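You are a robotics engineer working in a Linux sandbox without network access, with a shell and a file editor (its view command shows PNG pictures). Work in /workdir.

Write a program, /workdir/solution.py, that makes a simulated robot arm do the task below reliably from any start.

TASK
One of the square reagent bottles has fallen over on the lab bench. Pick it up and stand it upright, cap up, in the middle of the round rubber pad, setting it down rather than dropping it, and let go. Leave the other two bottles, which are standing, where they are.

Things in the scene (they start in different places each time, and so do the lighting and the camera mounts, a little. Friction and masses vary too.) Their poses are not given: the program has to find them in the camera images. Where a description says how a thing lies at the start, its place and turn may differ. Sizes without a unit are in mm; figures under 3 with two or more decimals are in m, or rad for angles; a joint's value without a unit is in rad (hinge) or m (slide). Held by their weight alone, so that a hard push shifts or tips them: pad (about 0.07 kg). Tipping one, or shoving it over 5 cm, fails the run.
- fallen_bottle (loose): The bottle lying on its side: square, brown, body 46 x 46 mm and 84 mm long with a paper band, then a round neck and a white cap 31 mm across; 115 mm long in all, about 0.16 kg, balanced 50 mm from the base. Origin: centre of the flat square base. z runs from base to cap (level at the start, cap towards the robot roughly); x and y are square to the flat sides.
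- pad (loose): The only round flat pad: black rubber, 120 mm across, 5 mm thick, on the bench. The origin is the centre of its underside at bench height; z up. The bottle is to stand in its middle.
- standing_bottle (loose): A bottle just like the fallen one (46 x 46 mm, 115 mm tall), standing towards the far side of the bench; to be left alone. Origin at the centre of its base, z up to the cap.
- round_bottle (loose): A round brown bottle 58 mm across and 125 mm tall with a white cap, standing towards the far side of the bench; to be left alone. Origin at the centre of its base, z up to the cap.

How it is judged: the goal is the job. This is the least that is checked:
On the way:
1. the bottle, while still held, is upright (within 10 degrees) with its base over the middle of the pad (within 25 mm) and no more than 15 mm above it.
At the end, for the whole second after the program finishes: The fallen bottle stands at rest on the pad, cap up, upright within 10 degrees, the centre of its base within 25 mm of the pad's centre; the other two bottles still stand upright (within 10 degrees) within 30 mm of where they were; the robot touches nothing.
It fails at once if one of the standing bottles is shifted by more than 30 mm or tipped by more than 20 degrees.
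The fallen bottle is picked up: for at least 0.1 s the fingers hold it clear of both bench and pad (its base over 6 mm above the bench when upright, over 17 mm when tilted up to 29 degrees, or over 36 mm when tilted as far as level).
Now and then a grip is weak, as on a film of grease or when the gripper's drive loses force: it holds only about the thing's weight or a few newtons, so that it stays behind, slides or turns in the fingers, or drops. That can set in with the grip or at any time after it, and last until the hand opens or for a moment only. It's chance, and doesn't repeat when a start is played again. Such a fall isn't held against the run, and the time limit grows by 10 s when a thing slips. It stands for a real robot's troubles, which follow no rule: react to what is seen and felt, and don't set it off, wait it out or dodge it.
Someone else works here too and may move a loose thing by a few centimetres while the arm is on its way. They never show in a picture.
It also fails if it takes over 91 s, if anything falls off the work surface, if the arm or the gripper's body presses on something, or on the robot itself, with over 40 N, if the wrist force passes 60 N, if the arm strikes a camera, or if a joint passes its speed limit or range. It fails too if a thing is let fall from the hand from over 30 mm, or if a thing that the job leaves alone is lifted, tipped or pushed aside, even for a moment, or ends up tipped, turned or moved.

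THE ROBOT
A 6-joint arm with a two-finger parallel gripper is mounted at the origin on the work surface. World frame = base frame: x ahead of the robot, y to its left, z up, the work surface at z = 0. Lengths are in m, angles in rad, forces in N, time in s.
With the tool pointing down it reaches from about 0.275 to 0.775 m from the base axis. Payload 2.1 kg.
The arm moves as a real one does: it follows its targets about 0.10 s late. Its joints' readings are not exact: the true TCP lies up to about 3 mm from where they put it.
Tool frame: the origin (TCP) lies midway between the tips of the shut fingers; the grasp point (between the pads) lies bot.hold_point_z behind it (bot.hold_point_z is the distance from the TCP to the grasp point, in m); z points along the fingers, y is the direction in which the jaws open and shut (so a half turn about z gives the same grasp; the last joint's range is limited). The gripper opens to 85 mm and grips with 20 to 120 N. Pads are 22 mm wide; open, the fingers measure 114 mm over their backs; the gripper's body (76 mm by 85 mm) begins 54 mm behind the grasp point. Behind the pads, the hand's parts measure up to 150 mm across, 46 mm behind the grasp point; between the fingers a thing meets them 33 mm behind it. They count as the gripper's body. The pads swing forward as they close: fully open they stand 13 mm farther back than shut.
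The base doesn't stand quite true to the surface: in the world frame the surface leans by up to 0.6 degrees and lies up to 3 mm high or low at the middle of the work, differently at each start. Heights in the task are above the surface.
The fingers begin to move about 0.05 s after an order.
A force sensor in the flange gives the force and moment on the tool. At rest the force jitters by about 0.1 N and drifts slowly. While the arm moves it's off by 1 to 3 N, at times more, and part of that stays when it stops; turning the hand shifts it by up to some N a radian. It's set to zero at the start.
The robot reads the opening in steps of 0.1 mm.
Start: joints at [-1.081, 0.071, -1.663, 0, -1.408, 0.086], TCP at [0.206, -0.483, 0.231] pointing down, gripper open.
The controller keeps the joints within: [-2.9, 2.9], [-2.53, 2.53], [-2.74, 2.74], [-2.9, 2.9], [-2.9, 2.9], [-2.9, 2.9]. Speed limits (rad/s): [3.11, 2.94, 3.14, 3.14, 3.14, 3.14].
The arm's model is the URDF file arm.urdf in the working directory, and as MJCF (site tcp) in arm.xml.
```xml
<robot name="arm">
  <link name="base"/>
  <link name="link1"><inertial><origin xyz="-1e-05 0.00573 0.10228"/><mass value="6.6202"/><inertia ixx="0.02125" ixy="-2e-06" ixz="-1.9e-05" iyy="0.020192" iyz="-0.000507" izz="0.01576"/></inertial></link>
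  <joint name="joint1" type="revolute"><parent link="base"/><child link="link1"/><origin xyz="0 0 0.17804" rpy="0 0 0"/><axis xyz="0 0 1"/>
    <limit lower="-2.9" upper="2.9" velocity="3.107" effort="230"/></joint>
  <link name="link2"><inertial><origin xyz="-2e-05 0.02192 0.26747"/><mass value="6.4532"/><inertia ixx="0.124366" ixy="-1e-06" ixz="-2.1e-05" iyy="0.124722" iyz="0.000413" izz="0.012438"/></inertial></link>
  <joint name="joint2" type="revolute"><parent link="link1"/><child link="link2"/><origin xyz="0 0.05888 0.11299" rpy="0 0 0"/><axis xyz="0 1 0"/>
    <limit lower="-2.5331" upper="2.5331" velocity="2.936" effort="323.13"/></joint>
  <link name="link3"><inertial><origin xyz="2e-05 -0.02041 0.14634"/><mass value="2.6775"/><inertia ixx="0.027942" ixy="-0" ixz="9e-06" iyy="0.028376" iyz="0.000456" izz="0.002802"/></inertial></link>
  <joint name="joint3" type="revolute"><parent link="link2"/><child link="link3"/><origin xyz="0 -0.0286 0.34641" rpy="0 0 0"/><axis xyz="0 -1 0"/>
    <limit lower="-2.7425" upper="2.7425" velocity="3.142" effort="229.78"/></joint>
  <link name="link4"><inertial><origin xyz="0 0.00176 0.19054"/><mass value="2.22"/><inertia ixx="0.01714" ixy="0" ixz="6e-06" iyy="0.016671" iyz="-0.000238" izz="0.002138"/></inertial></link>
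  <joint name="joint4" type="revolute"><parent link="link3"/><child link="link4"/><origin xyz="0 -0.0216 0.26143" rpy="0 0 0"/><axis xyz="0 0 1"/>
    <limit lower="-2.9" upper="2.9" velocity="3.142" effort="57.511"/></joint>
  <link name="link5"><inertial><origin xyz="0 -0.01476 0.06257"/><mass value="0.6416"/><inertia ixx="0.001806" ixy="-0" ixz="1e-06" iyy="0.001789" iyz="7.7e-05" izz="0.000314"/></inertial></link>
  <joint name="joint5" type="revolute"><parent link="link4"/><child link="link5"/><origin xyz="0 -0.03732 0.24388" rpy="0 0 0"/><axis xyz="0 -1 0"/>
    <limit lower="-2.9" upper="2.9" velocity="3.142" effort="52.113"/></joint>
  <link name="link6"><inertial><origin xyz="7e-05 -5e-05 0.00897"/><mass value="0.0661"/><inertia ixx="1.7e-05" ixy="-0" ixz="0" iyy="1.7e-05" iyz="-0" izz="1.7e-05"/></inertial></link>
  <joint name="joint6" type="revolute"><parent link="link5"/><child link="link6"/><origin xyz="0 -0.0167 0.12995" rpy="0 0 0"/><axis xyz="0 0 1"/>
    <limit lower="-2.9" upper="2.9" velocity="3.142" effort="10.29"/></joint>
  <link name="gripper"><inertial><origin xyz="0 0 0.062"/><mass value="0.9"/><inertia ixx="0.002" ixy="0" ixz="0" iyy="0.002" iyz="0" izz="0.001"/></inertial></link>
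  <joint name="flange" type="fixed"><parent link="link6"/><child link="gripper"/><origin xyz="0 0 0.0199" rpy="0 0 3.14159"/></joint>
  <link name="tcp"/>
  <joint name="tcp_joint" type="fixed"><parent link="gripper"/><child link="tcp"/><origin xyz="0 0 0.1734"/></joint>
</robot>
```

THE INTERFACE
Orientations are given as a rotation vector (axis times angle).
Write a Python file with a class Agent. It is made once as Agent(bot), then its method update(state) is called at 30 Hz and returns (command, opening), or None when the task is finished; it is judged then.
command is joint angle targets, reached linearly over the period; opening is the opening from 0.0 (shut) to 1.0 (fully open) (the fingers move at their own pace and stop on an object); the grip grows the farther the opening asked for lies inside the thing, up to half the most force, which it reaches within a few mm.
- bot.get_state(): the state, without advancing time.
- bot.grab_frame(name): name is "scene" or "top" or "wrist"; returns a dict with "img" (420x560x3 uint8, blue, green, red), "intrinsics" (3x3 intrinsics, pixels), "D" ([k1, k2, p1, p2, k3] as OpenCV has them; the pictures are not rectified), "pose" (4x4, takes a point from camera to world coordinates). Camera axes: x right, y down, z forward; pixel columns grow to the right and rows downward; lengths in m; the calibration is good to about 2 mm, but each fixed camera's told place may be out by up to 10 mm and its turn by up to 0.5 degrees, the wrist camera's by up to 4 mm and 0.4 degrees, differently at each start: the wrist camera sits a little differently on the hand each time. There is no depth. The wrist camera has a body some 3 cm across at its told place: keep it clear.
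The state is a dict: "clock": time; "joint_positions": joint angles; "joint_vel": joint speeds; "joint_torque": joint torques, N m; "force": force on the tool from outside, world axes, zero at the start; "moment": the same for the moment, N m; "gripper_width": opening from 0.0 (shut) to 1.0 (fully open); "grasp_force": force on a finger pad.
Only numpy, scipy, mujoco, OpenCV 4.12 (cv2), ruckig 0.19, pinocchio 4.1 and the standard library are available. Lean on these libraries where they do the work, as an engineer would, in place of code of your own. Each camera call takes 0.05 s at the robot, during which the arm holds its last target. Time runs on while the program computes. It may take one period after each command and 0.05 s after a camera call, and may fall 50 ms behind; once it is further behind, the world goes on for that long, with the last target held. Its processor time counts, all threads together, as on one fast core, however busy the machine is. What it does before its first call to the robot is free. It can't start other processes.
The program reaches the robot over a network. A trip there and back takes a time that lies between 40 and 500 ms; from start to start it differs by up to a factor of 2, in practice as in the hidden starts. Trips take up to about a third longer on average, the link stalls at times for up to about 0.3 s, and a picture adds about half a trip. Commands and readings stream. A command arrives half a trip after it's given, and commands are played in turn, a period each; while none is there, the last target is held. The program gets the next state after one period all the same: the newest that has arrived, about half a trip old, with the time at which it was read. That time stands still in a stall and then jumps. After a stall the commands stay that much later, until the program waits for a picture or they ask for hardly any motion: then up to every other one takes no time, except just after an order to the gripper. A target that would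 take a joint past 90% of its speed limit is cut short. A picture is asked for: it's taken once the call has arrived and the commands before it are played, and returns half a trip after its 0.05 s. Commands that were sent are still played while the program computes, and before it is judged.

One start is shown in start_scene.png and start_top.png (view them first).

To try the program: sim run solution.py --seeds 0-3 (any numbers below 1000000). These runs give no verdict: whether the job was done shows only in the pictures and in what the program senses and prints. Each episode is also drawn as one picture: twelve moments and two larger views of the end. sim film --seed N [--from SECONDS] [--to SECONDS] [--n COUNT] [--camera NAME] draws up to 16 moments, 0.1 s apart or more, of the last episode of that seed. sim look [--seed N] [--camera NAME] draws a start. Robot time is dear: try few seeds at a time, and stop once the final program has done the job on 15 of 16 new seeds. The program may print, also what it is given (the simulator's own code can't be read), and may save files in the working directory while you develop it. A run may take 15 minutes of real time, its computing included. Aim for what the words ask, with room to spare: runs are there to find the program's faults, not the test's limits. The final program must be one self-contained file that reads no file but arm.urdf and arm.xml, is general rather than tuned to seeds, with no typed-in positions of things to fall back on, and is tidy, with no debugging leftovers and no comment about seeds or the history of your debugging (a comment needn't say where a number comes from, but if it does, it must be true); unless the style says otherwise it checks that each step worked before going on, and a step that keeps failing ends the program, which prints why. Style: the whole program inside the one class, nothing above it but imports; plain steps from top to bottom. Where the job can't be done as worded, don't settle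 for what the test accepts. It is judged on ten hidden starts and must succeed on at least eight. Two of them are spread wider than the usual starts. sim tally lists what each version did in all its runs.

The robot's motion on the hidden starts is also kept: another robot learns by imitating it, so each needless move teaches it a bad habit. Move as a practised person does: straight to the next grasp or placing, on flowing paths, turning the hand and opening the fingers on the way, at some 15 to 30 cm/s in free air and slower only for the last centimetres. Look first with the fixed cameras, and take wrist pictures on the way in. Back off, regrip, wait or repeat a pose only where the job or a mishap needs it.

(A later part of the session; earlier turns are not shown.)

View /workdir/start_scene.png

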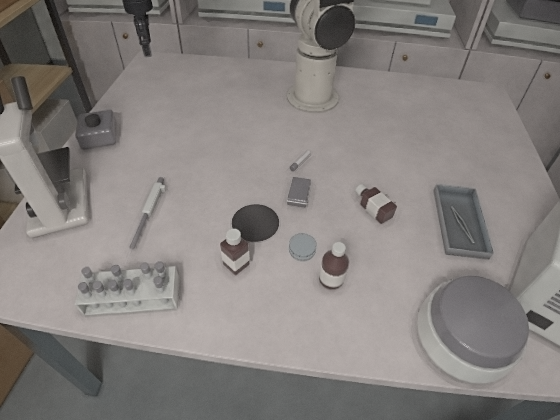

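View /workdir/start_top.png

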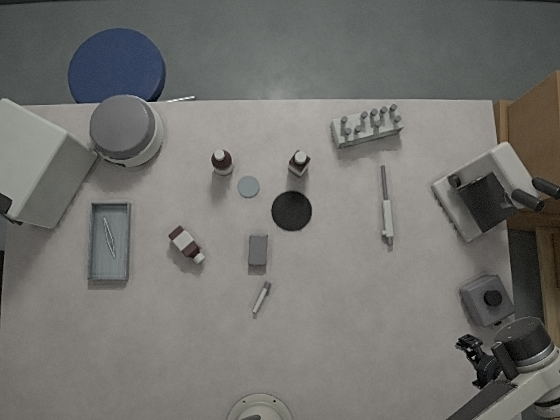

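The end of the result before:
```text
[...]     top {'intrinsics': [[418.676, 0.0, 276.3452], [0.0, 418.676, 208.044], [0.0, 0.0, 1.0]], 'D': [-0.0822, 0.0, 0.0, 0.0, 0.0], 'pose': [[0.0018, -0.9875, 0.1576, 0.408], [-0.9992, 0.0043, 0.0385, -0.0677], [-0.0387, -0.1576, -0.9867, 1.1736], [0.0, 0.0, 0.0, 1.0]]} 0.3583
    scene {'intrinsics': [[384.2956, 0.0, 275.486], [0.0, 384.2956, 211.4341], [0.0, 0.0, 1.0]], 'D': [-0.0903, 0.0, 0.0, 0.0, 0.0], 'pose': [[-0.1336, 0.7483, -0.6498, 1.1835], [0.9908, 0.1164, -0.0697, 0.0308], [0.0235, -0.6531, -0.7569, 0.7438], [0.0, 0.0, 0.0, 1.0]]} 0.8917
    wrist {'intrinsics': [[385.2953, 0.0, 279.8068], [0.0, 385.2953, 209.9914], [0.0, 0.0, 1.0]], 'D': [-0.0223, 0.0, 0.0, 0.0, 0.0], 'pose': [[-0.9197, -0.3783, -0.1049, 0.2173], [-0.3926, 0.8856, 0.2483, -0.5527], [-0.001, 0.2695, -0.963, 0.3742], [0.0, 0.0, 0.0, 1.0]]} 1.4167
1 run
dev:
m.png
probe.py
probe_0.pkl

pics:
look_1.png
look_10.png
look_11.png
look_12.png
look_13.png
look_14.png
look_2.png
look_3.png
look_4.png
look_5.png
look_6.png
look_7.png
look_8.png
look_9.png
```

```bash
cd /workdir; python3 -c "
import cv2,numpy as np,pickle,mujoco
d=pickle.load(open('dev/probe_0.pkl','rb'))
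m=mujoco.MjModel.from_xml_path('arm.xml');D=mujoco.MjData(m);D.qpos[:]=d['st']['joint_positions'];mujoco.mj_kinematics(m,D)
T=np.eye(4);T[:3,:3]=D.site_xmat[0].reshape(3,3);T[:3,3]=D.site_xpos[0]
np.set_printoptions(precision=4,suppress=True)
print(T);print(np.linalg.inv(T)@d['wrist']['pose'])
a=cv2.resize(d['top']['img'][110:330,130:380],None,fx=4,fy=4,interpolation=cv2.INTER_CUBIC)
b=cv2.resize(d['scene']['img'][120:340,150:400],None,fx=4,fy=4,interpolation=cv2.INTER_CUBIC)
cv2.imwrite('dev/m.png',np.hstack([a,b]))
"
```

View /workdir/dev/m.png

```text
[[ 0.3929 -0.9196 -0.0003  0.2062]
 [-0.9196 -0.3929  0.0008 -0.4826]
 [-0.0008 -0.     -1.      0.2309]
 [ 0.      0.      0.      1.    ]]
[[-0.0004 -0.9632 -0.2687  0.0687]
 [ 1.     -0.0001 -0.0011  0.0174]
 [ 0.001  -0.2687  0.9632 -0.1434]
 [ 0.      0.      0.      1.    ]]
```

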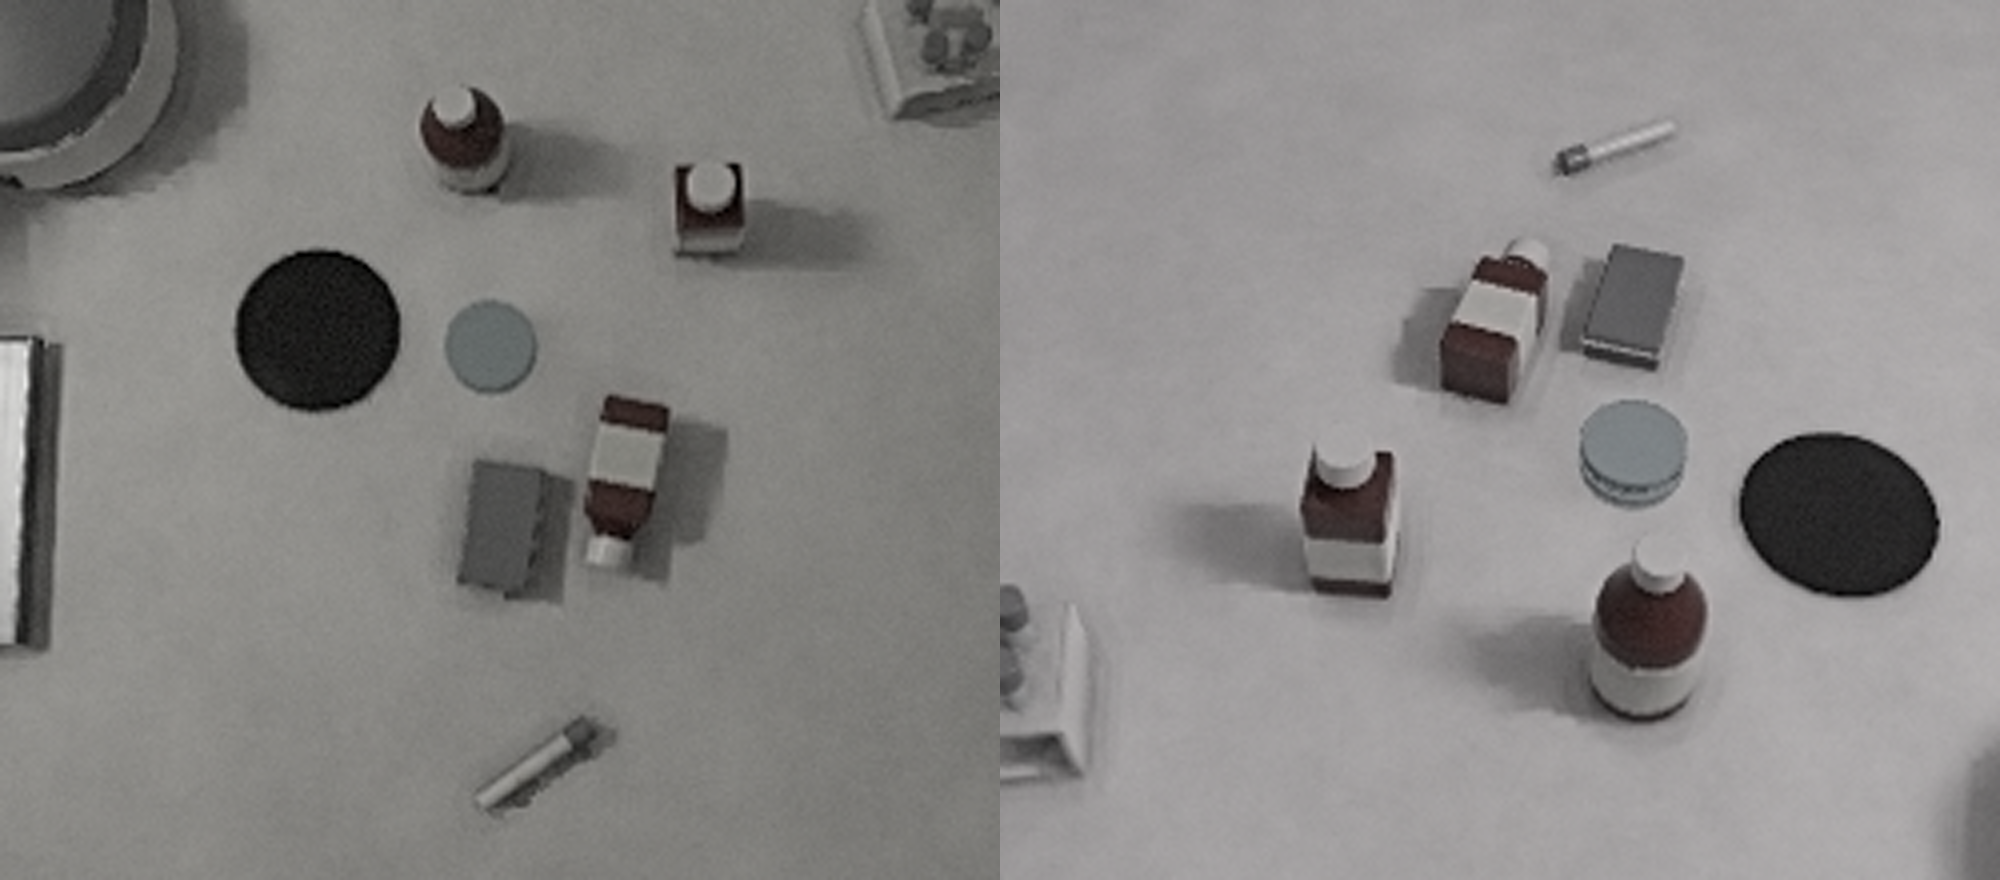

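```bash
cd /workdir; cat > dev/col.py <<'E'
import cv2,numpy as np,pickle
d=pickle.load(open('dev/probe_0.pkl','rb'))
I=[cv2.imread(f'pics/look_{i}.png') for i in range(1,13)]+[cv2.imread('start_top.png'),cv2.imread('start_scene.png'),d['scene']['img']]
out=[]
for im in I:
    f=cv2.GaussianBlur(im.astype(np.float32),(0,0),0.8)
    f=f/np.median(f[150:330,130:400].reshape(-1,3),0)
    b,g,r=cv2.split(f)
    red=(r-np.maximum(g,b))/(r+0.1)
    c=np.s_[110:330,130:400]
    print(np.percentile(red[c],[50,97,99,99.5,99.9]).round(2), np.percentile(g[c],[0.5,1.5]).round(2))
    out.append(np.hstack([im[c],cv2.cvtColor(np.clip(red[c]*700,0,255).astype(np.uint8),8)]))
cv2.imwrite('dev/m.png',np.vstack([np.hstack(out[r*3:r*3+3]) for r in range(5)]))
E
python3 dev/col.py
cat > dev/reach.py <<'E'
import numpy as np,mujoco
from scipy.spatial.transform import Rotation as R
m=mujoco.MjModel.from_xml_path('arm.xml');d=mujoco.MjData(m)
def fk(q):
    d.qpos[:]=q;mujoco.mj_kinematics(m,d);T=np.eye(4);T[:3,:3]=d.site_xmat[0].reshape(3,3);T[:3,3]=d.site_xpos[0];return T
def ik(T,q):
    q=np.array(q,float);J=np.zeros((6,6))
    for i in range(100):
        C=fk(q);e=np.r_[T[:3,3]-C[:3,3],R.from_matrix(T[:3,:3]@C[:3,:3].T).as_rotvec()]
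        if abs(e).max()<1e-4:return q
        mujoco.mj_comPos(m,d);mujoco.mj_jacSite(m,d,J[:3],J[3:],0)
        s=J.T@np.linalg.solve(J@J.T+1e-4*np.eye(6),e);q+=s/max(1,abs(s).max()/.4)
    return q*np.nan
np.set_printoptions(precision=2,suppress=True)
for t in (20,30,40):
  t=np.radians(t);z=np.array([-np.cos(t),0,-np.sin(t)]);x=np.array([np.sin(t),0,-np.cos(t)])
  G=np.eye(4);G[:3,:3]=np.c_[x,np.cross(z,x),z];G[:3,3]=np.array([.01,0,.053])+.0187*z
  print('tilt',np.degrees(t))
  for r in (.40,.45,.55,.65):
    B=np.eye(4);B[:3,:3]=np.c_[[0,0,1],[0,1,0],[-1,0,0]];B[:3,3]=[r+.053,0,.023]
    print(' grasp',r,ik(B@G,[0,.1,-2,0,-1,0]))
  for r in (.45,.58,.72):
    q=[0,.8,-1,0,-2,0]
    for h in (0,30,60,90,120,150,180):
      B=np.eye(4);B[:3,:3]=R.from_euler('z',h,degrees=True).as_matrix();B[:3,3]=[r,0,.005]
      s=ik(B@G,q if h<=30 else q); 
      if np.isnan(s[0]): s=ik(B@G,[.3,.5,-1.7,-1,-1.5,1.])
      if not np.isnan(s[0]): q=s
      print('  place',r,h,s)
E
python3 dev/reach.py
```

View /workdir/dev/m.png

```text
[-0.    0.    0.07  0.16  0.2 ] [0.24 0.27]
[-0.    0.01  0.08  0.16  0.2 ] [0.18 0.2 ]
[-0.    0.01  0.08  0.16  0.21] [0.19 0.21]
[-0.    0.    0.06  0.14  0.18] [0.22 0.25]
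[-0.    0.01  0.06  0.14  0.18] [0.15 0.17]
[-0.    0.01  0.08  0.15  0.19] [0.18 0.2 ]
[-0.    0.01  0.05  0.09  0.11] [0.33 0.35]
[-0.    0.    0.07  0.14  0.18] [0.23 0.26]
[-0.    0.01  0.07  0.16  0.19] [0.16 0.19]
[-0.    0.    0.07  0.15  0.2 ] [0.24 0.27]
[-0.    0.01  0.06  0.12  0.15] [0.35 0.37]
[-0.    0.01  0.06  0.15  0.2 ] [0.17 0.2 ]
[-0.    0.    0.05  0.12  0.16] [0.25 0.29]
[0.   0.02 0.12 0.14 0.15] [0.38 0.42]
[-0.    0.02  0.16  0.2   0.24] [0.22 0.24]
tilt 20.0
 grasp 0.4 [ 0.15 -0.34 -2.55 -0.09 -0.59  0.22]
 grasp 0.45 [ 0.13 -0.15 -2.4  -0.09 -0.55  0.2 ]
 grasp 0.55 [ 0.1   0.14 -2.11 -0.07 -0.54  0.15]
 grasp 0.65 [ 0.08  0.39 -1.8  -0.05 -0.6   0.12]
  place 0.45 0 [ 0.06  1.16 -0.97  0.07 -2.24  0.07]
  place 0.45 30 [ 0.27  1.09 -1.13 -0.28 -2.12 -0.24]
  place 0.45 60 [ 0.46  0.92 -1.45 -0.58 -1.88 -0.42]
  place 0.45 90 [ 0.63  0.69 -1.85 -0.86 -1.6  -0.47]
  place 0.45 120 [ 0.73  0.44 -2.29 -1.25 -1.33 -0.42]
  place 0.45 150 [ 0.53  0.15 -2.71 -1.98 -1.09 -0.28]
  place 0.45 180 [-0.38 -0.1  -2.83 -3.62 -0.85  0.2 ]
  place 0.58 0 [nan nan nan nan nan nan]
  place 0.58 30 [nan nan nan nan nan nan]
  place 0.58 60 [ 0.38  1.23 -0.91 -0.7  -2.02 -0.62]
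  place 0.58 90 [ 0.51  0.91 -1.48 -0.97 -1.63 -0.64]
  place 0.58 120 [ 0.54  0.62 -1.99 -1.38 -1.28 -0.55]
  place 0.58 150 [ 0.32  0.37 -2.4  -2.14 -0.99 -0.34]
  place 0.58 180 [-0.22  0.24 -2.48 -3.42 -0.81  0.12]
  place 0.72 0 [nan nan nan nan nan nan]
  place 0.72 30 [nan nan nan nan nan nan]
  place 0.72 60 [nan nan nan nan nan nan]
  place 0.72 90 [ 0.41  1.26 -0.89 -1.05 -1.7  -0.88]
  place 0.72 120 [ 0.42  0.86 -1.59 -1.42 -1.24 -0.74]
  place 0.72 150 [ 0.23  0.6  -2.02 -2.15 -0.88 -0.46]
  place 0.72 180 [-0.15  0.49 -2.1  -3.36 -0.67  0.12]
tilt 29.999999999999996
 grasp 0.4 [ 0.18 -0.49 -2.72 -0.23 -0.4   0.36]
 grasp 0.45 [ 0.15 -0.26 -2.56 -0.23 -0.33  0.35]
 grasp 0.55 [ 0.11  0.06 -2.27 -0.19 -0.3   0.28]
 grasp 0.65 [ 0.09  0.32 -1.96 -0.13 -0.34  0.2 ]
  place 0.45 0 [ 0.06  1.01 -1.11  0.06 -2.07  0.06]
  place 0.45 30 [ 0.26  0.95 -1.25 -0.25 -1.97 -0.23]
  place 0.45 60 [ 0.44  0.78 -1.54 -0.52 -1.75 -0.43]
  place 0.45 90 [ 0.6   0.56 -1.92 -0.8  -1.48 -0.54]
  place 0.45 120 [ 0.68  0.29 -2.33 -1.17 -1.2  -0.56]
  place 0.45 150 [ 0.48 -0.07 -2.74 -1.82 -0.86 -0.53]
  place 0.45 180 [-0.28 -0.45 -2.84 -3.88 -0.36  0.56]
  place 0.58 0 [nan nan nan nan nan nan]
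  place 0.58 30 [ 0.22  1.4  -0.49 -0.34 -2.25 -0.38]
  place 0.58 60 [ 0.37  1.1  -1.03 -0.61 -1.89 -0.6 ]
  place 0.58 90 [ 0.48  0.8  -1.54 -0.88 -1.51 -0.69]
  place 0.58 120 [ 0.51  0.51 -2.02 -1.26 -1.14 -0.69]
  place 0.58 150 [ 0.3   0.23 -2.4  -1.98 -0.76 -0.54]
  place 0.58 180 [-0.19  0.08 -2.45 -3.53 -0.46  0.25]
  place 0.72 0 [nan nan nan nan nan nan]
  place 0.72 30 [nan nan nan nan nan nan]
  place 0.72 60 [nan nan nan nan nan nan]
  place 0.72 90 [ 0.39  1.14 -0.97 -0.93 -1.6  -0.91]
  place 0.72 120 [ 0.4   0.77 -1.6  -1.27 -1.12 -0.87]
  place 0.72 150 [ 0.22  0.51 -2.02 -1.95 -0.68 -0.67]
  place 0.72 180 [-0.13  0.4  -2.05 -3.47 -0.37  0.24]
tilt 40.0
 grasp 0.4 [ 0.18 -0.62 -2.9  -0.59 -0.21  0.72]
 grasp 0.45 [ 0.01 -0.33 -2.77 -1.35 -0.01  1.36]
 grasp 0.55 [nan nan nan nan nan nan]
 grasp 0.65 [nan nan nan nan nan nan]
  place 0.45 0 [ 0.07  0.85 -1.26  0.05 -1.9   0.06]
  place 0.45 30 [ 0.25  0.8  -1.38 -0.22 -1.81 -0.23]
  place 0.45 60 [ 0.42  0.65 -1.63 -0.47 -1.62 -0.46]
  place 0.45 90 [ 0.56  0.43 -1.97 -0.73 -1.36 -0.62]
  place 0.45 120 [ 0.62  0.15 -2.35 -1.05 -1.07 -0.73]
  place 0.45 150 [ 0.45 -0.21 -2.72 -1.52 -0.69 -0.88]
  place 0.45 180 [nan nan nan nan nan nan]
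  place 0.58 0 [ 0.06  1.3  -0.53  0.05 -2.19  0.07]
  place 0.58 30 [ 0.21  1.19 -0.75 -0.27 -2.04 -0.33]
  place 0.58 60 [ 0.34  0.96 -1.15 -0.53 -1.74 -0.6 ]
  place 0.58 90 [ 0.44  0.7  -1.59 -0.78 -1.4  -0.76]
  place 0.58 120 [ 0.46  0.42 -2.02 -1.11 -1.02 -0.86]
  place 0.58 150 [ 0.28  0.15 -2.37 -1.68 -0.59 -0.86]
  place 0.58 180 [-0.12  0.01 -2.34 -4.07 -0.12  0.84]
  place 0.72 0 [nan nan nan nan nan nan]
  place 0.72 30 [nan nan nan nan nan nan]
  place 0.72 60 [nan nan nan nan nan nan]
  place 0.72 90 [ 0.36  1.04 -1.04 -0.8  -1.5  -0.96]
  place 0.72 120 [ 0.36  0.71 -1.59 -1.09 -1.03 -1.04]
  place 0.72 150 [ 0.22  0.46 -1.97 -1.59 -0.54 -1.02]
  place 0.72 180 [nan nan nan nan nan nan]
```

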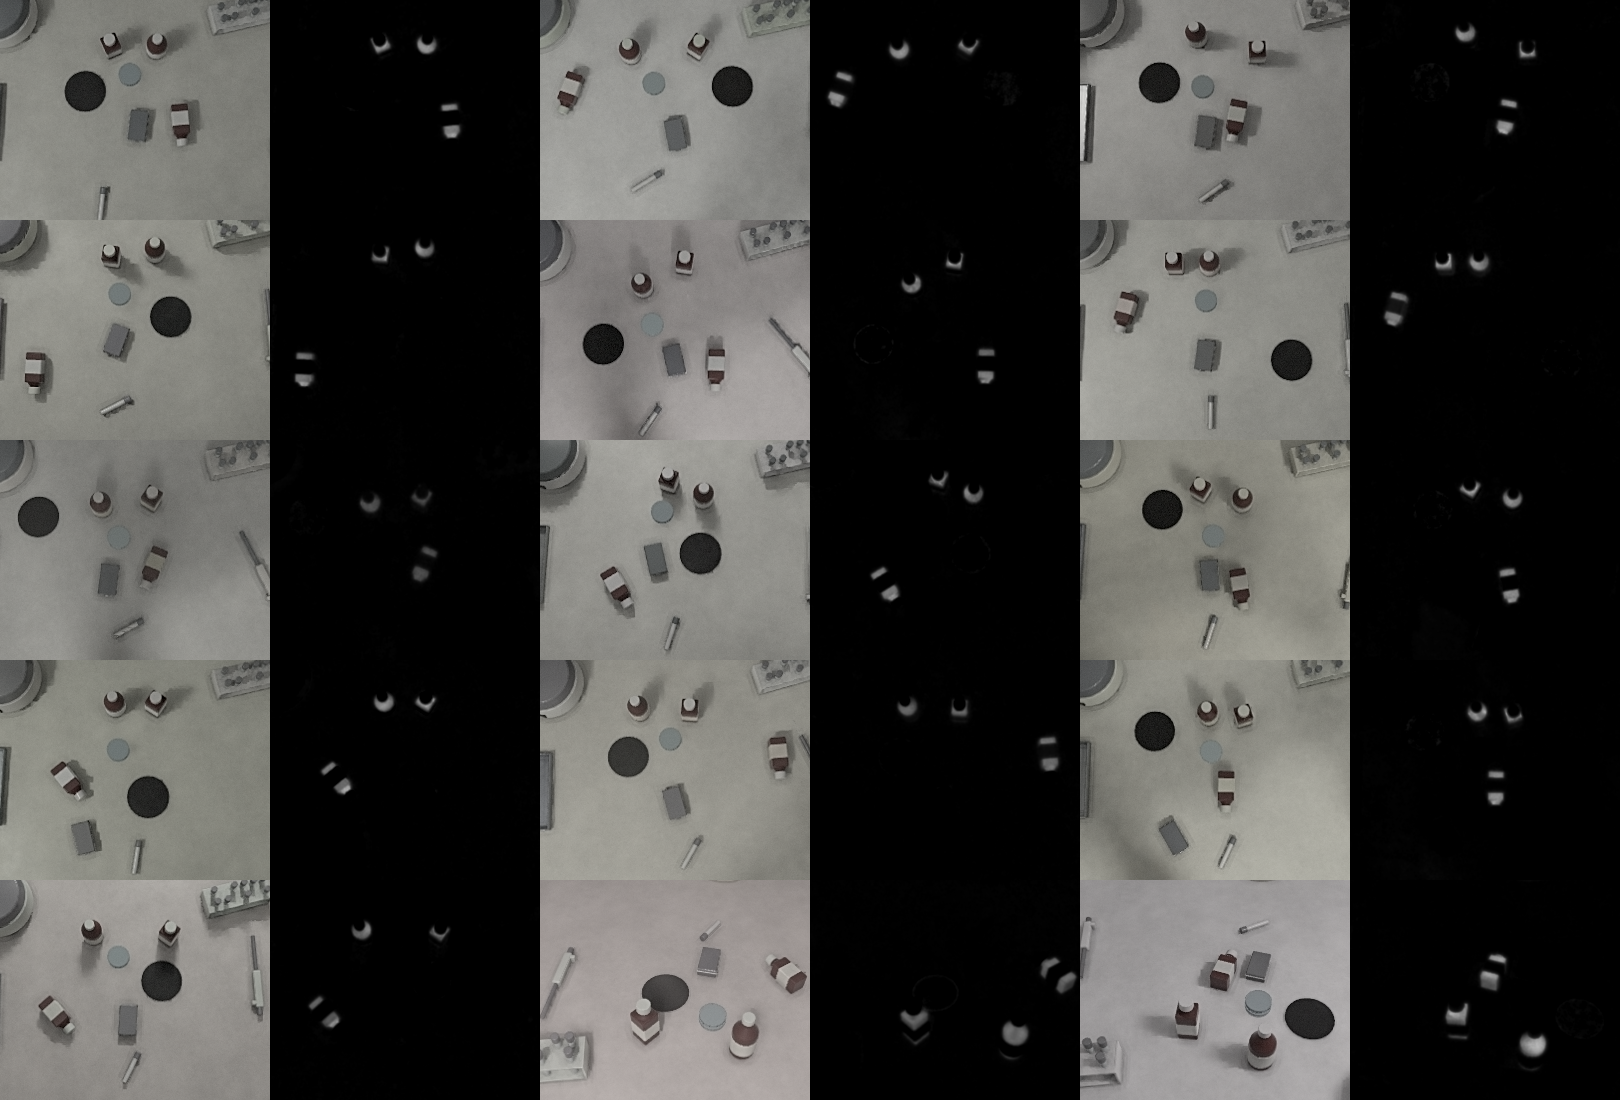

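```bash
cd /workdir; cat > solution.py <<'E'
import cv2
import mujoco
import numpy as np
import ruckig
from scipy.interpolate import BPoly, CubicSpline
from scipy.ndimage import map_coordinates
from scipy.optimize import minimize
from scipy.spatial.transform import Rotation


class Agent:
    """Stands the fallen bottle on the pad.

    The hand takes the bottle slanting in from the cap side, so that it still slants down once
    the bottle is upright. Poses are 4x4 matrices. A bottle's frame has its origin in the base,
    z towards the cap and, when it lies, x up. Steps that move are generators of commands;
    a step that fails raises RuntimeError.
    """

    PERIOD = 1 / 30
    ATTEMPTS = 5
    JOINT_RANGE = np.array([2.85, 2.45, 2.66, 2.85, 2.85, 2.85])
    SPEED, NEAR_SPEED, JOINT_SPEED = 0.28, 0.10, 1.5
    STROKE = 0.085
    OPEN, SHUT = 0.068 / STROKE, 0.0
    HALF, BAND, BODY, NECK, LENGTH = 0.023, (0.019, 0.059), 0.084, 0.097, 0.115
    PAD_RADIUS, PAD_HEIGHT = 0.060, 0.005
    # Grips, best first: the hand's slant, and the grasp point's distance from the base.
    GRIPS = ((0.52, 0.056), (0.44, 0.062), (0.35, 0.069))
    GRIP_OFFSET = 0.007     # from the bottle's axis towards the hand
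    STAND_OFF = 0.07        # back from the grip, where the wrist camera looks at the bottle
    HOVER = 0.04            # above the pad, where it looks at grip and pad
    CLUTTER = 0.028         # height kept free for the flat things on the bench
    # Balls (x, y, z, radius) in the tool frame that cover the hand, its camera and the wrist.
    HAND = np.array([[0, y, -0.018, 0.016] for y in (-0.04, 0.04)]
                    + [[0, y, z, 0.024] for y in (-0.05, 0.05) for z in (-0.06, -0.095)]
                    + [[0, 0, -0.11, 0.048], [0, 0, -0.15, 0.048], [0.069, 0.017, -0.143, 0.02],
                       [0, 0, -0.21, 0.06], [0, 0, -0.27, 0.07], [0, 0, -0.33, 0.11]])

    def __init__(self, bot):
        self.bot = bot
        self.model = mujoco.MjModel.from_xml_path("arm.xml")
        self.data = mujoco.MjData(self.model)
        self.coarse, self.fine = self.bottle_shape(0.005), self.bottle_shape(0.002)
        self.disc = self.pad_shape(0.0025)
        self.state = bot.get_state()
        self.q = self.home = np.array(self.state["joint_positions"])
        self.opening = 1.0
        self.bottle = self.pad = self.others = self.held = None
        self.steps = self.run()

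    def update(self, state):
        self.state = state
        return next(self.steps, None)

    # ------------------------------------------------------------------ the job

    def run(self):
        for _ in range(self.ATTEMPTS):
            try:
                yield from self.survey()
                yield from self.reach()
                yield from self.grasp()
                yield from self.carry()
                yield from self.set_down()
                yield from self.let_go()
                self.check_result()
                return
            except RuntimeError as trouble:
                print(f"{self.state['clock']:.1f} s: {trouble}")
                return
        print("Giving up: the last step above keeps failing.")

    def survey(self):
        """Find the pad and the bottles with the fixed cameras."""
        views = [self.look("top"), self.look("scene")]
        self.pad = self.find_pad(views)
        self.bottle, self.others = self.find_bottles(views)
        yield from ()

    def reach(self):
        """Move to the stand-off and correct the bottle's pose with the wrist camera."""
        grip, q_grip = self.choose_grip()
        goal = self.bottle @ grip @ self.pose([0, 0, -self.STAND_OFF])
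        yield from self.follow(self.arch(self.ik(goal, q_grip), -goal[:3, 2]), self.OPEN)
        view = self.look("wrist")
        self.bottle, match = self.locate(view, self.bottle)
        if match < 0.7:
            raise RuntimeError("the wrist camera does not see the bottle where it should be")

    def grasp(self):
        grip, _ = self.choose_grip()
        goal = self.bottle @ grip
        lined_up = goal[:3, 3] - 0.055 * goal[:3, 2]
        yield from self.follow(self.glide([lined_up, lined_up], goal), self.OPEN, self.NEAR_SPEED)
        self.opening = self.SHUT
        widths = []
        for _ in range(75):
            yield self.q, self.opening
            widths.append(self.width())
            if self.state["grasp_force"] > 15 and len(widths) > 2 and widths[-3] - widths[-1] < 0.0005:
                break
        self.held = np.linalg.inv(grip)
        if abs(self.width() - 2 * self.HALF) > 0.005:
            raise RuntimeError("the fingers did not close on the bottle's body")

    def carry(self):
        """Turn the bottle upright on the way to the pad, then look at both."""
        _, q_hover = self.choose_placing(self.q, self.held)
        yield from self.follow(self.arch(q_hover, np.array([0, 0, 1.0])), self.SHUT)
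        view = self.look("wrist")
        tool = self.fk(self.bot.get_state()["joint_positions"])
        seen, match = self.fit([view], "brown", self.fine, tool @ self.held, "xyzb")
        self.held = np.linalg.inv(tool) @ seen
        self.pad, match = self.fit([view], "black", self.disc, self.pad, "xyz")

    def set_down(self):
        now = self.fk(self.q) @ self.held
        upright = self.pose(self.pad[:3, 3] + [0, 0, self.PAD_HEIGHT + 0.004], self.heading(now[:3, 1]) - np.pi / 2)
        goal = upright @ np.linalg.inv(self.held)
        above = goal[:3, 3] + [0, 0, 0.025]
        yield from self.follow(self.glide([above], goal), self.SHUT, self.NEAR_SPEED)
        yield from self.touch_down(0.015)

    def touch_down(self, depth):
        """Lower until the bottle bears, never far ahead of the newest reading."""
        start = self.fk(self.q)
        unloaded = self.state["force"][2]
        lowered = 0.0
        for _ in range(300):
            reached = start[2, 3] - self.fk(self.state["joint_positions"])[2, 3]
            if self.state["force"][2] - unloaded > 4:
                self.q = self.ik(self.pose([0, 0, -reached]) @ start, self.q)
                return
            if lowered > depth:
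                break
            lowered = max(lowered, min(lowered + 0.005 * self.PERIOD, reached + 0.003))
            self.q = self.ik(self.pose([0, 0, -lowered]) @ start, self.q)
            yield self.q, self.opening
        raise RuntimeError("the bottle did not touch down")

    def let_go(self):
        self.opening = self.OPEN
        for _ in range(60):
            yield self.q, self.opening
            if self.width() > 2 * self.HALF + 0.006:
                break
        tool = self.fk(self.q)
        self.bottle = tool @ self.held
        goal = self.pose([0, 0, 0.015]) @ tool @ self.pose([0, 0, -self.STAND_OFF])
        yield from self.follow(self.glide([], goal), self.OPEN)

    def check_result(self):
        view = self.look("wrist")
        self.bottle, match = self.fit([view], "brown", self.fine, self.bottle, "xyzc")
        print(match, self.bottle[:3, 3] - self.pad[:3, 3])

    def width(self):
        return self.state["gripper_width"] * self.STROKE

    # ------------------------------------------------------------------ seeing

    def look(self, camera):
        """A picture with maps of bottle brown and pad black: 1 yes, -1 no, 0 can't tell."""
        view = self.bot.grab_frame(camera)
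        view["pose"] = np.array(view["pose"], float)
        image = cv2.GaussianBlur(view["img"].astype(np.float32), (0, 0), 0.8)
        sample = image[::6, ::6].reshape(-1, 3)
        bench = np.median(sample[sample[:, 1] >= np.median(sample[:, 1])], axis=0)
        blue, green, red = cv2.split(image / bench)
        redness = (red - np.maximum(green, blue) - np.abs(green - blue)) / (red + 0.1)
        level = max(0.03, 0.4 * np.sort(redness[::2, ::2], axis=None)[-30])
        brown = np.clip((redness / level - 1) * 3, -1, 1)
        black = np.clip((0.5 - green) * 10, -1, 1)
        black = np.where(brown > 0, 0, black)
        blur = 2.5 if camera == "wrist" else 0.8
        view["brown"] = cv2.GaussianBlur(brown, (0, 0), blur)
        view["black"] = cv2.GaussianBlur(black, (0, 0), blur)
        return view

    def find_pad(self, views):
        """The pad's pose. The fixed cameras are shifted so that they agree on it."""
        top = views[0]
        mask = cv2.morphologyEx((top["black"] > 0).astype(np.uint8), cv2.MORPH_OPEN, np.ones((5, 5)))
        rounds = []
        for outline in cv2.findContours(mask, cv2.RETR_LIST, cv2.CHAIN_APPROX_NONE)[0]:
            points = self.unproject(top, outline[:, 0], self.PAD_HEIGHT)
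            centre = points.mean(axis=0)
            rounds.append((np.abs(np.linalg.norm(points - centre, axis=1) - self.PAD_RADIUS).mean(), centre))
        error, centre = min(rounds, key=lambda r: r[0], default=(1, None))
        if error > 0.008:
            raise RuntimeError("the pad is not in sight")
        pads = [self.fit([view], "black", self.disc, self.pose([*centre[:2], 0]), "xy")[0] for view in views]
        middle = 0.7 * pads[0][:3, 3] + 0.3 * pads[1][:3, 3]
        for view, pad in zip(views, pads):
            view["pose"][:3, 3] += middle - pad[:3, 3]
        return self.pose(middle)

    def find_bottles(self, views):
        """The lying bottle's pose and the places of the standing ones."""
        count, _, stats, centres = cv2.connectedComponentsWithStats((views[0]["brown"] > 0).astype(np.uint8))
        spots = self.unproject(views[0], centres[1:][stats[1:, cv2.CC_STAT_AREA] > 12], 0.04)
        spots = [s for s in spots if 0.25 < np.hypot(*s[:2]) < 0.95]
        guesses = [self.lying(s, yaw) @ self.pose([0, 0, -0.076]) for s in spots for yaw in np.arange(16) * np.pi / 8]
        guesses.sort(key=lambda g: -self.score(views, "brown", self.coarse, g)[1])
        fits = [self.fit(views, "brown", self.coarse, g, "yza") for g in guesses[:3]]
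        bottle, match = max(fits, key=lambda f: f[1], default=(None, 0))
        if match < 0.6:
            raise RuntimeError("the fallen bottle is not in sight")
        tops = self.unproject(views[0], centres[1:][stats[1:, cv2.CC_STAT_AREA] > 12], 0.085)
        middle = (bottle @ [0, 0, 0.045, 1])[:2]
        others = [t[:2] for t in tops if np.linalg.norm(t[:2] - middle) > 0.07 and 0.25 < np.hypot(*t[:2]) < 0.95]
        return bottle, np.array(others)

    def locate(self, view, guess):
        """The bottle's pose in a wrist picture, allowing for its having been moved."""
        shifts = np.arange(-0.06, 0.061, 0.012)
        guesses = [self.pose([x, y, 0]) @ guess for x in shifts for y in shifts]
        best = max(guesses, key=lambda g: self.score([view], "brown", self.coarse, g)[0])
        best, _ = self.fit([view], "brown", self.coarse, best, "yza")
        return self.fit([view], "brown", self.fine, best, "xyza")

    def fit(self, views, colour, shape, guess, free):
        """Best pose near the guess, and its match. Free are shifts along xyz and turns about abc."""
        axes = ["xyzabc".index(letter) for letter in free]
        pivot = self.pose(shape[0].mean(axis=0))
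        unit = np.array([0.005] * 3 + [0.1] * 3)

        def moved(values):
            change = np.zeros(6)
            change[axes] = values * unit[axes]
            step = self.pose(change[:3])
            step[:3, :3] = cv2.Rodrigues(change[3:])[0]
            return guess @ pivot @ step @ np.linalg.inv(pivot)

        simplex = np.vstack([np.zeros(len(axes)), np.eye(len(axes))])
        best = minimize(lambda v: -self.score(views, colour, shape, moved(v))[0], simplex[0], method="Nelder-Mead",
                        options={"initial_simplex": simplex, "xatol": 0.03, "fatol": np.inf, "maxfev": 250})
        return moved(best.x), self.score(views, colour, shape, moved(best.x))[1]

    def score(self, views, colour, shape, pose):
        """Pixels of a shape that show the colour less those that don't, and the share that do."""
        points, normals = shape
        gain = total = 0.0
        for view in views:
            relative = np.linalg.inv(view["pose"]) @ pose
            local = points @ relative[:3, :3].T + relative[:3, 3]
            facing = -np.einsum("ij,ij->i", local, normals @ relative[:3, :3].T)
            seen = (facing > 0) & (local[:, 2] > 0.02)
            local = local[seen]
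            area = facing[seen] / local[:, 2] ** 3 * view["intrinsics"][0][0] ** 2
            values = map_coordinates(view[colour], self.project(view, local).T[::-1], order=1)
            gain += area @ values
            total += area @ np.abs(values)
        return gain, 0.5 + 0.5 * gain / max(total, 1)

    @staticmethod
    def project(view, local):
        """Pixels of points given in the camera's frame."""
        ray = local[:, :2] / local[:, 2:]
        matrix = np.asarray(view["intrinsics"])
        bent = ray * (1 + view["D"][0] * np.minimum(ray[:, :1] ** 2 + ray[:, 1:] ** 2, 2))
        return bent * matrix[[0, 1], [0, 1]] + matrix[:2, 2]

    @staticmethod
    def unproject(view, pixels, height):
        """Where the rays through pixels cross a level plane."""
        if not len(pixels):
            return np.zeros((0, 3))
        flat = cv2.undistortPoints(np.reshape(pixels, (-1, 1, 2)).astype(float),
                                   np.asarray(view["intrinsics"]), np.asarray(view["D"]))[:, 0]
        rays = np.c_[flat, np.ones(len(flat))] @ view["pose"][:3, :3].T
        eye = view["pose"][:3, 3]
        return eye + rays * (height - eye[2]) / rays[:, 2:]

    def bottle_shape(self, spacing):
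        """Points on the bottle's brown surfaces, and their normals scaled by area."""
        across, du = self.cells(-self.HALF, self.HALF, spacing)
        rows = [[u, v, 0, 0, 0, -du * du] for u in across for v in across]
        rows += [[u, v, self.BODY, 0, 0, du * du] for u in across for v in across if np.hypot(u, v) > 0.0215]
        for low, high in ((0, self.BAND[0]), (self.BAND[1], self.BODY)):
            along, dz = self.cells(low, high, spacing)
            for x, y in ((1, 0), (0, 1), (-1, 0), (0, -1)):
                rows += [[x * self.HALF + y * u, y * self.HALF + x * u, z, x * du * dz, y * du * dz, 0]
                         for u in across for z in along]
        rows += self.cone((0.0215, self.BODY), (0.014, self.NECK), spacing)
        return np.hsplit(np.array(rows), 2)

    def pad_shape(self, spacing):
        rim = (self.PAD_RADIUS, self.PAD_HEIGHT)
        rows = self.cone((self.PAD_RADIUS, 0), rim, spacing) + self.cone(rim, (0, self.PAD_HEIGHT), spacing)
        return np.hsplit(np.array(rows), 2)

    def cone(self, start, end, spacing):
        """Points and scaled normals of the line from start to end (radius, z), turned about z."""
        run, rise = np.subtract(end, start)
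        shares, step = self.cells(0, 1, spacing / np.hypot(run, rise))
        rows = []
        for radius, z in start + np.outer(shares, (run, rise)):
            angles, turn = self.cells(0, 2 * np.pi, spacing / radius)
            size = radius * turn * step
            rows += [[radius * c, radius * s, z, rise * c * size, rise * s * size, -run * size]
                     for c, s in zip(np.cos(angles), np.sin(angles))]
        return rows

    @staticmethod
    def cells(low, high, spacing):
        count = max(1, round((high - low) / spacing))
        return low + (np.arange(count) + 0.5) * (high - low) / count, (high - low) / count

    # ------------------------------------------------------------------ planning

    def choose_grip(self):
        """The tool's pose in the bottle's frame, and its joints, from which the pad is reached best."""
        for slant, along in self.GRIPS:
            grip = self.pose([self.GRIP_OFFSET, 0, along])
            grip[:3, :3] = Rotation.from_euler("y", np.pi / 2 - slant).as_matrix() @ np.diag([1, -1, -1])
            grip = grip @ self.pose([0, 0, self.bot.hold_point_z])
            q = self.ik(self.bottle @ grip)
            if q is not None and abs(q[4]) > 0.25:
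                return grip, q
        raise RuntimeError("the bottle is out of reach")

    def choose_placing(self, q_from, held):
        """Cost and hover joints of the best side from which to stand the bottle on the pad."""
        best = (np.inf, None)
        for yaw in np.arange(24) * np.pi / 12:
            tool = self.pose(self.pad[:3, 3] + [0, 0, self.PAD_HEIGHT], yaw) @ np.linalg.inv(held)
            room = min(self.room(tool), self.room(tool @ self.pose([0, 0, -self.STAND_OFF])))
            if room < 0.005:
                continue
            q = self.ik(self.pose([0, 0, self.HOVER]) @ tool)
            if q is None or abs(q[4]) < 0.3 or not -2.55 < q[2] < -0.8:
                continue
            outward = abs((tool @ [0, 0, -0.33, 1])[1])
            cost = np.linalg.norm((q - q_from) * [2, 1.5, 1, 1, 1, 0.7]) + 40 * max(0, 0.05 - room) + 20 * max(0, outward - 0.3)
            best = min(best, (cost, q), key=lambda b: b[0])
        return best

    def room(self, tool, held=None):
        """Least gap from the hand, and the bottle if held, to the standing bottles."""
        centres, radii = self.HAND[:, :3] @ tool[:3, :3].T + tool[:3, 3], self.HAND[:, 3]
        if held is not None:
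            bottle = tool @ held
            centres = np.vstack([centres, bottle[:3, 3] + np.outer([0.015, 0.045, 0.075, 0.1], bottle[:3, 2])])
            radii = np.r_[radii, 0.036, 0.033, 0.033, 0.022]
        apart = np.linalg.norm(centres[:, None, :2] - self.others, axis=2)
        return np.min(np.hypot(apart, np.maximum(centres[:, 2:] - 0.1, 0)) - radii[:, None] - 0.034)

    def arch(self, q_goal, back):
        """Joint path that rises, crosses clear of everything and arrives against the direction back."""
        start, goal = self.fk(self.q)[:3, 3], self.fk(q_goal)[:3, 3]
        shares = np.linspace(0, 1, 41)
        turn = BPoly(np.array([0, 0, 0.3, 0.8, 1, 1])[:, None], [0, 1])(shares)
        for height in (0.15, 0.19, 0.23, 0.28):
            leave = np.array([*start[:2], max(height, start[2])])
            arrive = goal + back * max(height - goal[2], 0.04) / back[2]
            points = BPoly(np.array([start, leave, arrive, goal])[:, None], [0, 1])(shares)
            path = np.array([self.ik(self.pose(p), self.q + t * (q_goal - self.q), joints=3) for p, t in zip(points, turn)])
            gaps = [self.room(self.fk(q), self.held) for q in path]
            if min(gaps) > min(0.04, gaps[0] - 0.003, gaps[-1] - 0.003):
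                return path
        raise RuntimeError("there is no clear path")

    def glide(self, controls, goal):
        """Joint path of a short curve to the goal, drawn towards the control points."""
        start = self.fk(self.q)
        shares = np.linspace(0, 1, 16)
        points = BPoly(np.array([start[:3, 3], *controls, goal[:3, 3]])[:, None], [0, 1])(shares)
        turn = Rotation.from_matrix(goal[:3, :3] @ start[:3, :3].T).as_rotvec()
        path = [self.q]
        for point, share in zip(points[1:], shares[1:]):
            tool = self.pose(point)
            tool[:3, :3] = Rotation.from_rotvec(turn * (1 - (1 - share) ** 3)).as_matrix() @ start[:3, :3]
            path.append(self.ik(tool, path[-1]))
            if path[-1] is None:
                raise RuntimeError("the path leaves the arm's range")
        return np.array(path)

    # ------------------------------------------------------------------ moving

    def follow(self, path, opening, speed=SPEED):
        """Play a joint path smoothly, setting the fingers on the way."""
        tips = np.array([self.fk(q)[:3, 3] for q in path])
        times = np.c_[np.linalg.norm(np.diff(tips, axis=0), axis=1) / speed, np.diff(path, axis=0) / self.JOINT_SPEED]
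        knots = np.r_[0, np.cumsum(np.linalg.norm(times, 4, axis=1) + 1e-5)]
        curve = CubicSpline(knots, path)
        generator, wish, step = ruckig.Ruckig(1, self.PERIOD), ruckig.InputParameter(1), ruckig.OutputParameter(1)
        wish.current_position, wish.target_position = [0.0], [knots[-1]]
        wish.max_velocity, wish.max_acceleration, wish.max_jerk = [1.0], [2.5], [12.0]
        self.opening = opening
        result = ruckig.Result.Working
        while result == ruckig.Result.Working:
            result = generator.update(wish, step)
            step.pass_to_input(wish)
            self.q = curve(min(step.new_position[0], knots[-1]))
            yield self.q, self.opening

    def fk(self, q):
        self.data.qpos[:] = q
        mujoco.mj_kinematics(self.model, self.data)
        tool = self.pose(self.data.site_xpos[0])
        tool[:3, :3] = self.data.site_xmat[0].reshape(3, 3)
        return tool

    def ik(self, goal, seed=None, joints=6):
        """Joints for a tool pose, or None. With joints=3, for its position with the wrist kept."""
        q = self.rough_ik(goal) if seed is None else np.array(seed)
        jacobian = np.zeros((6, 6))
        for _ in range(30):
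            tool = self.fk(q)
            error = np.r_[goal[:3, 3] - tool[:3, 3], cv2.Rodrigues(goal[:3, :3] @ tool[:3, :3].T)[0][:, 0]][:joints]
            if np.abs(error).max() < 2e-5:
                if seed is None:
                    q = (q + np.pi) % (2 * np.pi) - np.pi
                return q if np.all(np.abs(q) < self.JOINT_RANGE) else None
            mujoco.mj_comPos(self.model, self.data)
            mujoco.mj_jacSite(self.model, self.data, jacobian[:3], jacobian[3:], 0)
            part = jacobian[:joints, :joints]
            change = np.linalg.solve(part.T @ part + 1e-5 * np.eye(joints), part.T @ error)
            q[:joints] += change / max(1, np.abs(change).max() / 0.4)
        return None

    def rough_ik(self, goal):
        """Elbow-up joints for a tool pose if the links had no sideways offsets."""
        shoulder, upper, fore, hand = 0.291, 0.346, 0.505, 0.323
        x, y, z = goal[:3, 3] - hand * goal[:3, 2] - [0, 0, shoulder]
        elbow = np.arccos(np.clip((x * x + y * y + z * z - upper ** 2 - fore ** 2) / (2 * upper * fore), -0.95, 0.95))
        lean = np.arctan2(np.hypot(x, y), z) - np.arctan2(fore * np.sin(elbow), upper + fore * np.cos(elbow))
        forearm = Rotation.from_euler("ZY", [np.arctan2(y, x), lean + elbow])
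        twist, bend, spin = (forearm.inv() * Rotation.from_matrix(goal[:3, :3] @ np.diag([-1, -1, 1]))).as_euler("ZYZ")
        return np.array([np.arctan2(y, x), lean, -elbow, twist, -bend, spin])

    @staticmethod
    def pose(position, yaw=0.0):
        c, s = np.cos(yaw), np.sin(yaw)
        return np.array([[c, -s, 0, position[0]], [s, c, 0, position[1]], [0, 0, 1, position[2]], [0, 0, 0, 1]])

    def lying(self, spot, yaw):
        """Pose of a bottle on its side with its base at the spot and its cap towards yaw."""
        return self.pose([*spot[:2], self.HALF], yaw) @ np.array([[0, 0, 1, 0], [0, -1, 0, 0], [1, 0, 0, 0], [0, 0, 0, 1]])

    @staticmethod
    def heading(direction):
        return np.arctan2(direction[1], direction[0])
E
cat > dev/tail.py <<'E'

import pickle, os, time
_Base = Agent
class _Bot:
    def __init__(s, bot, log): s.b = bot; s.log = log; s.hold_point_z = bot.hold_point_z
    def get_state(s): return s.b.get_state()
    def grab_frame(s, n):
        f = s.b.grab_frame(n); s.log['frames'].append((n, {k: np.array(v) for k, v in f.items()}, s.b.get_state())); return f
class Agent(_Base):
    def __init__(s, bot):
        s.log = {'frames': [], 'steps': [], 'est': []}
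        s.file = 'dev/log_%d.pkl' % len([f for f in os.listdir('dev') if f.startswith('log_')])
        print(s.file); open(s.file, 'wb').close()
        super().__init__(_Bot(bot, s.log))
    def fit(s, views, colour, shape, guess, free, *a, **k):
        r = super().fit(views, colour, shape, guess, free, *a, **k)
        s.log['est'].append((len(s.log['frames']) - 1, colour, guess, r, free)); return r
    def update(s, st):
        r = None
        try:
            t = time.process_time(); r = super().update(st)
            g = s.steps; names = []
            while g is not None: names.append(g.gi_code.co_name); g = getattr(g, 'gi_yieldfrom', None)
            s.log['steps'].append((st, r, '/'.join(names[1:]), time.process_time() - t))
        finally:
            if r is None or np.linalg.norm(st['force']) > 30: pickle.dump(s.log, open(s.file, 'wb'))
        return r
E
cat > dev/off.py <<'E'
import sys,pickle,time,numpy as np,cv2
sys.path.insert(0,'.')
from solution import Agent
np.set_printoptions(precision=3,suppress=True,linewidth=150)
d=pickle.load(open('dev/probe_0.pkl','rb'))
class Bot:
    hold_point_z=.0187
    def __init__(s,fr=d): s.fr=fr
    def get_state(s): return d['st']
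    def grab_frame(s,n): return dict(s.fr[n])
def draw(a,view,shape,pose,img,col=(0,255,0),k=1):
    rel=np.linalg.inv(view['pose'])@pose;l=shape[0]@rel[:3,:3].T+rel[:3,3]
    f=-(l*(shape[1]@rel[:3,:3].T)).sum(1)>0
    for p in a.project(view,l[f&(l[:,2]>.02)]):
        x,y=np.round((p+.5)*k-.5).astype(int)
        if 0<=x<img.shape[1] and 0<=y<img.shape[0]: img[y,x]=col
if __name__=='__main__':
    a=Agent(Bot());t=time.time();list(a.survey());print(time.time()-t,a.pad[:3,3],a.bottle,a.others)
    g,q=a.choose_grip();print(g,q);t=time.time();c,qh=a.choose_placing(q,np.linalg.inv(g));print(c,qh,time.time()-t)
    n=len(list(a.follow(a.arch(a.ik(a.bottle@g@a.pose([0,0,-.07]),q),-(a.bottle@g)[:3,2]),1)));print(n/30)
    a.q=q;a.held=np.linalg.inv(g);P=a.arch(qh,np.array([0,0,1.]))
    for q in P[::4]:
        B=a.fk(q)@a.held;print(q,B[:3,3],B[:3,2],(a.coarse[0]@B[2,:3]+B[2,3]).min().round(3),a.room(a.fk(q),a.held).round(3))
    print(len(list(a.follow(P,0)))/30)
E
python3 dev/off.py
```

```text
0.06977963447570801 [0.638 0.173 0.   ] [[ 0.     0.15  -0.989  0.582]
 [ 0.     0.989  0.15  -0.055]
 [ 1.     0.     0.     0.023]
 [ 0.     0.     0.     1.   ]] [[ 0.753  0.061]
 [ 0.699 -0.103]]
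[[ 0.497  0.    -0.868 -0.009]
 [ 0.    -1.     0.     0.   ]
 [-0.868  0.    -0.497  0.047]
 [ 0.     0.     0.     1.   ]] [ 0.048  0.012 -2.341 -0.344 -0.294  0.503]
2.0787657947010754 [ 0.518  0.292 -2.198 -1.871 -0.693 -0.731] 0.009727239608764648
2.7333333333333334
[ 0.048  0.012 -2.341 -0.344 -0.294  0.503] [ 0.582 -0.055  0.023] [-0.989  0.15  -0.   ] -0.0 0.071
[ 0.067 -0.101 -2.385 -0.388 -0.305  0.468] [ 0.585 -0.045  0.063] [-0.995  0.072 -0.062] 0.034 0.072
[ 0.12  -0.161 -2.398 -0.511 -0.337  0.368] [ 0.593 -0.017  0.092] [-0.987 -0.139 -0.076] 0.06 0.078
[ 0.197 -0.172 -2.387 -0.694 -0.385  0.22 ] [0.601 0.022 0.11 ] [-0.906 -0.422  0.004] 0.08 0.094
[ 0.285 -0.14  -2.364 -0.917 -0.444  0.04 ] [0.606 0.065 0.114] [-0.723 -0.661  0.201] 0.085 0.089
[ 0.369 -0.077 -2.335 -1.155 -0.506 -0.153] [0.609 0.102 0.109] [-0.476 -0.741  0.474] 0.083 0.085
[ 0.435  0.005 -2.306 -1.387 -0.566 -0.339] [0.613 0.129 0.098] [-0.251 -0.635  0.731] 0.079 0.085
[ 0.479  0.092 -2.276 -1.589 -0.619 -0.503] [0.62  0.148 0.086] [-0.107 -0.42   0.901] 0.074 0.086
[ 0.503  0.173 -2.246 -1.744 -0.66  -0.628] [0.629 0.161 0.074] [-0.041 -0.204  0.978] 0.069 0.088
[ 0.515  0.242 -2.218 -1.84  -0.685 -0.705] [0.636 0.17  0.061] [-0.018 -0.057  0.998] 0.06 0.089
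[ 0.518  0.292 -2.198 -1.871 -0.693 -0.731] [0.638 0.173 0.045] [-0. -0.  1.] 0.045 0.09
2.033333333333333
```

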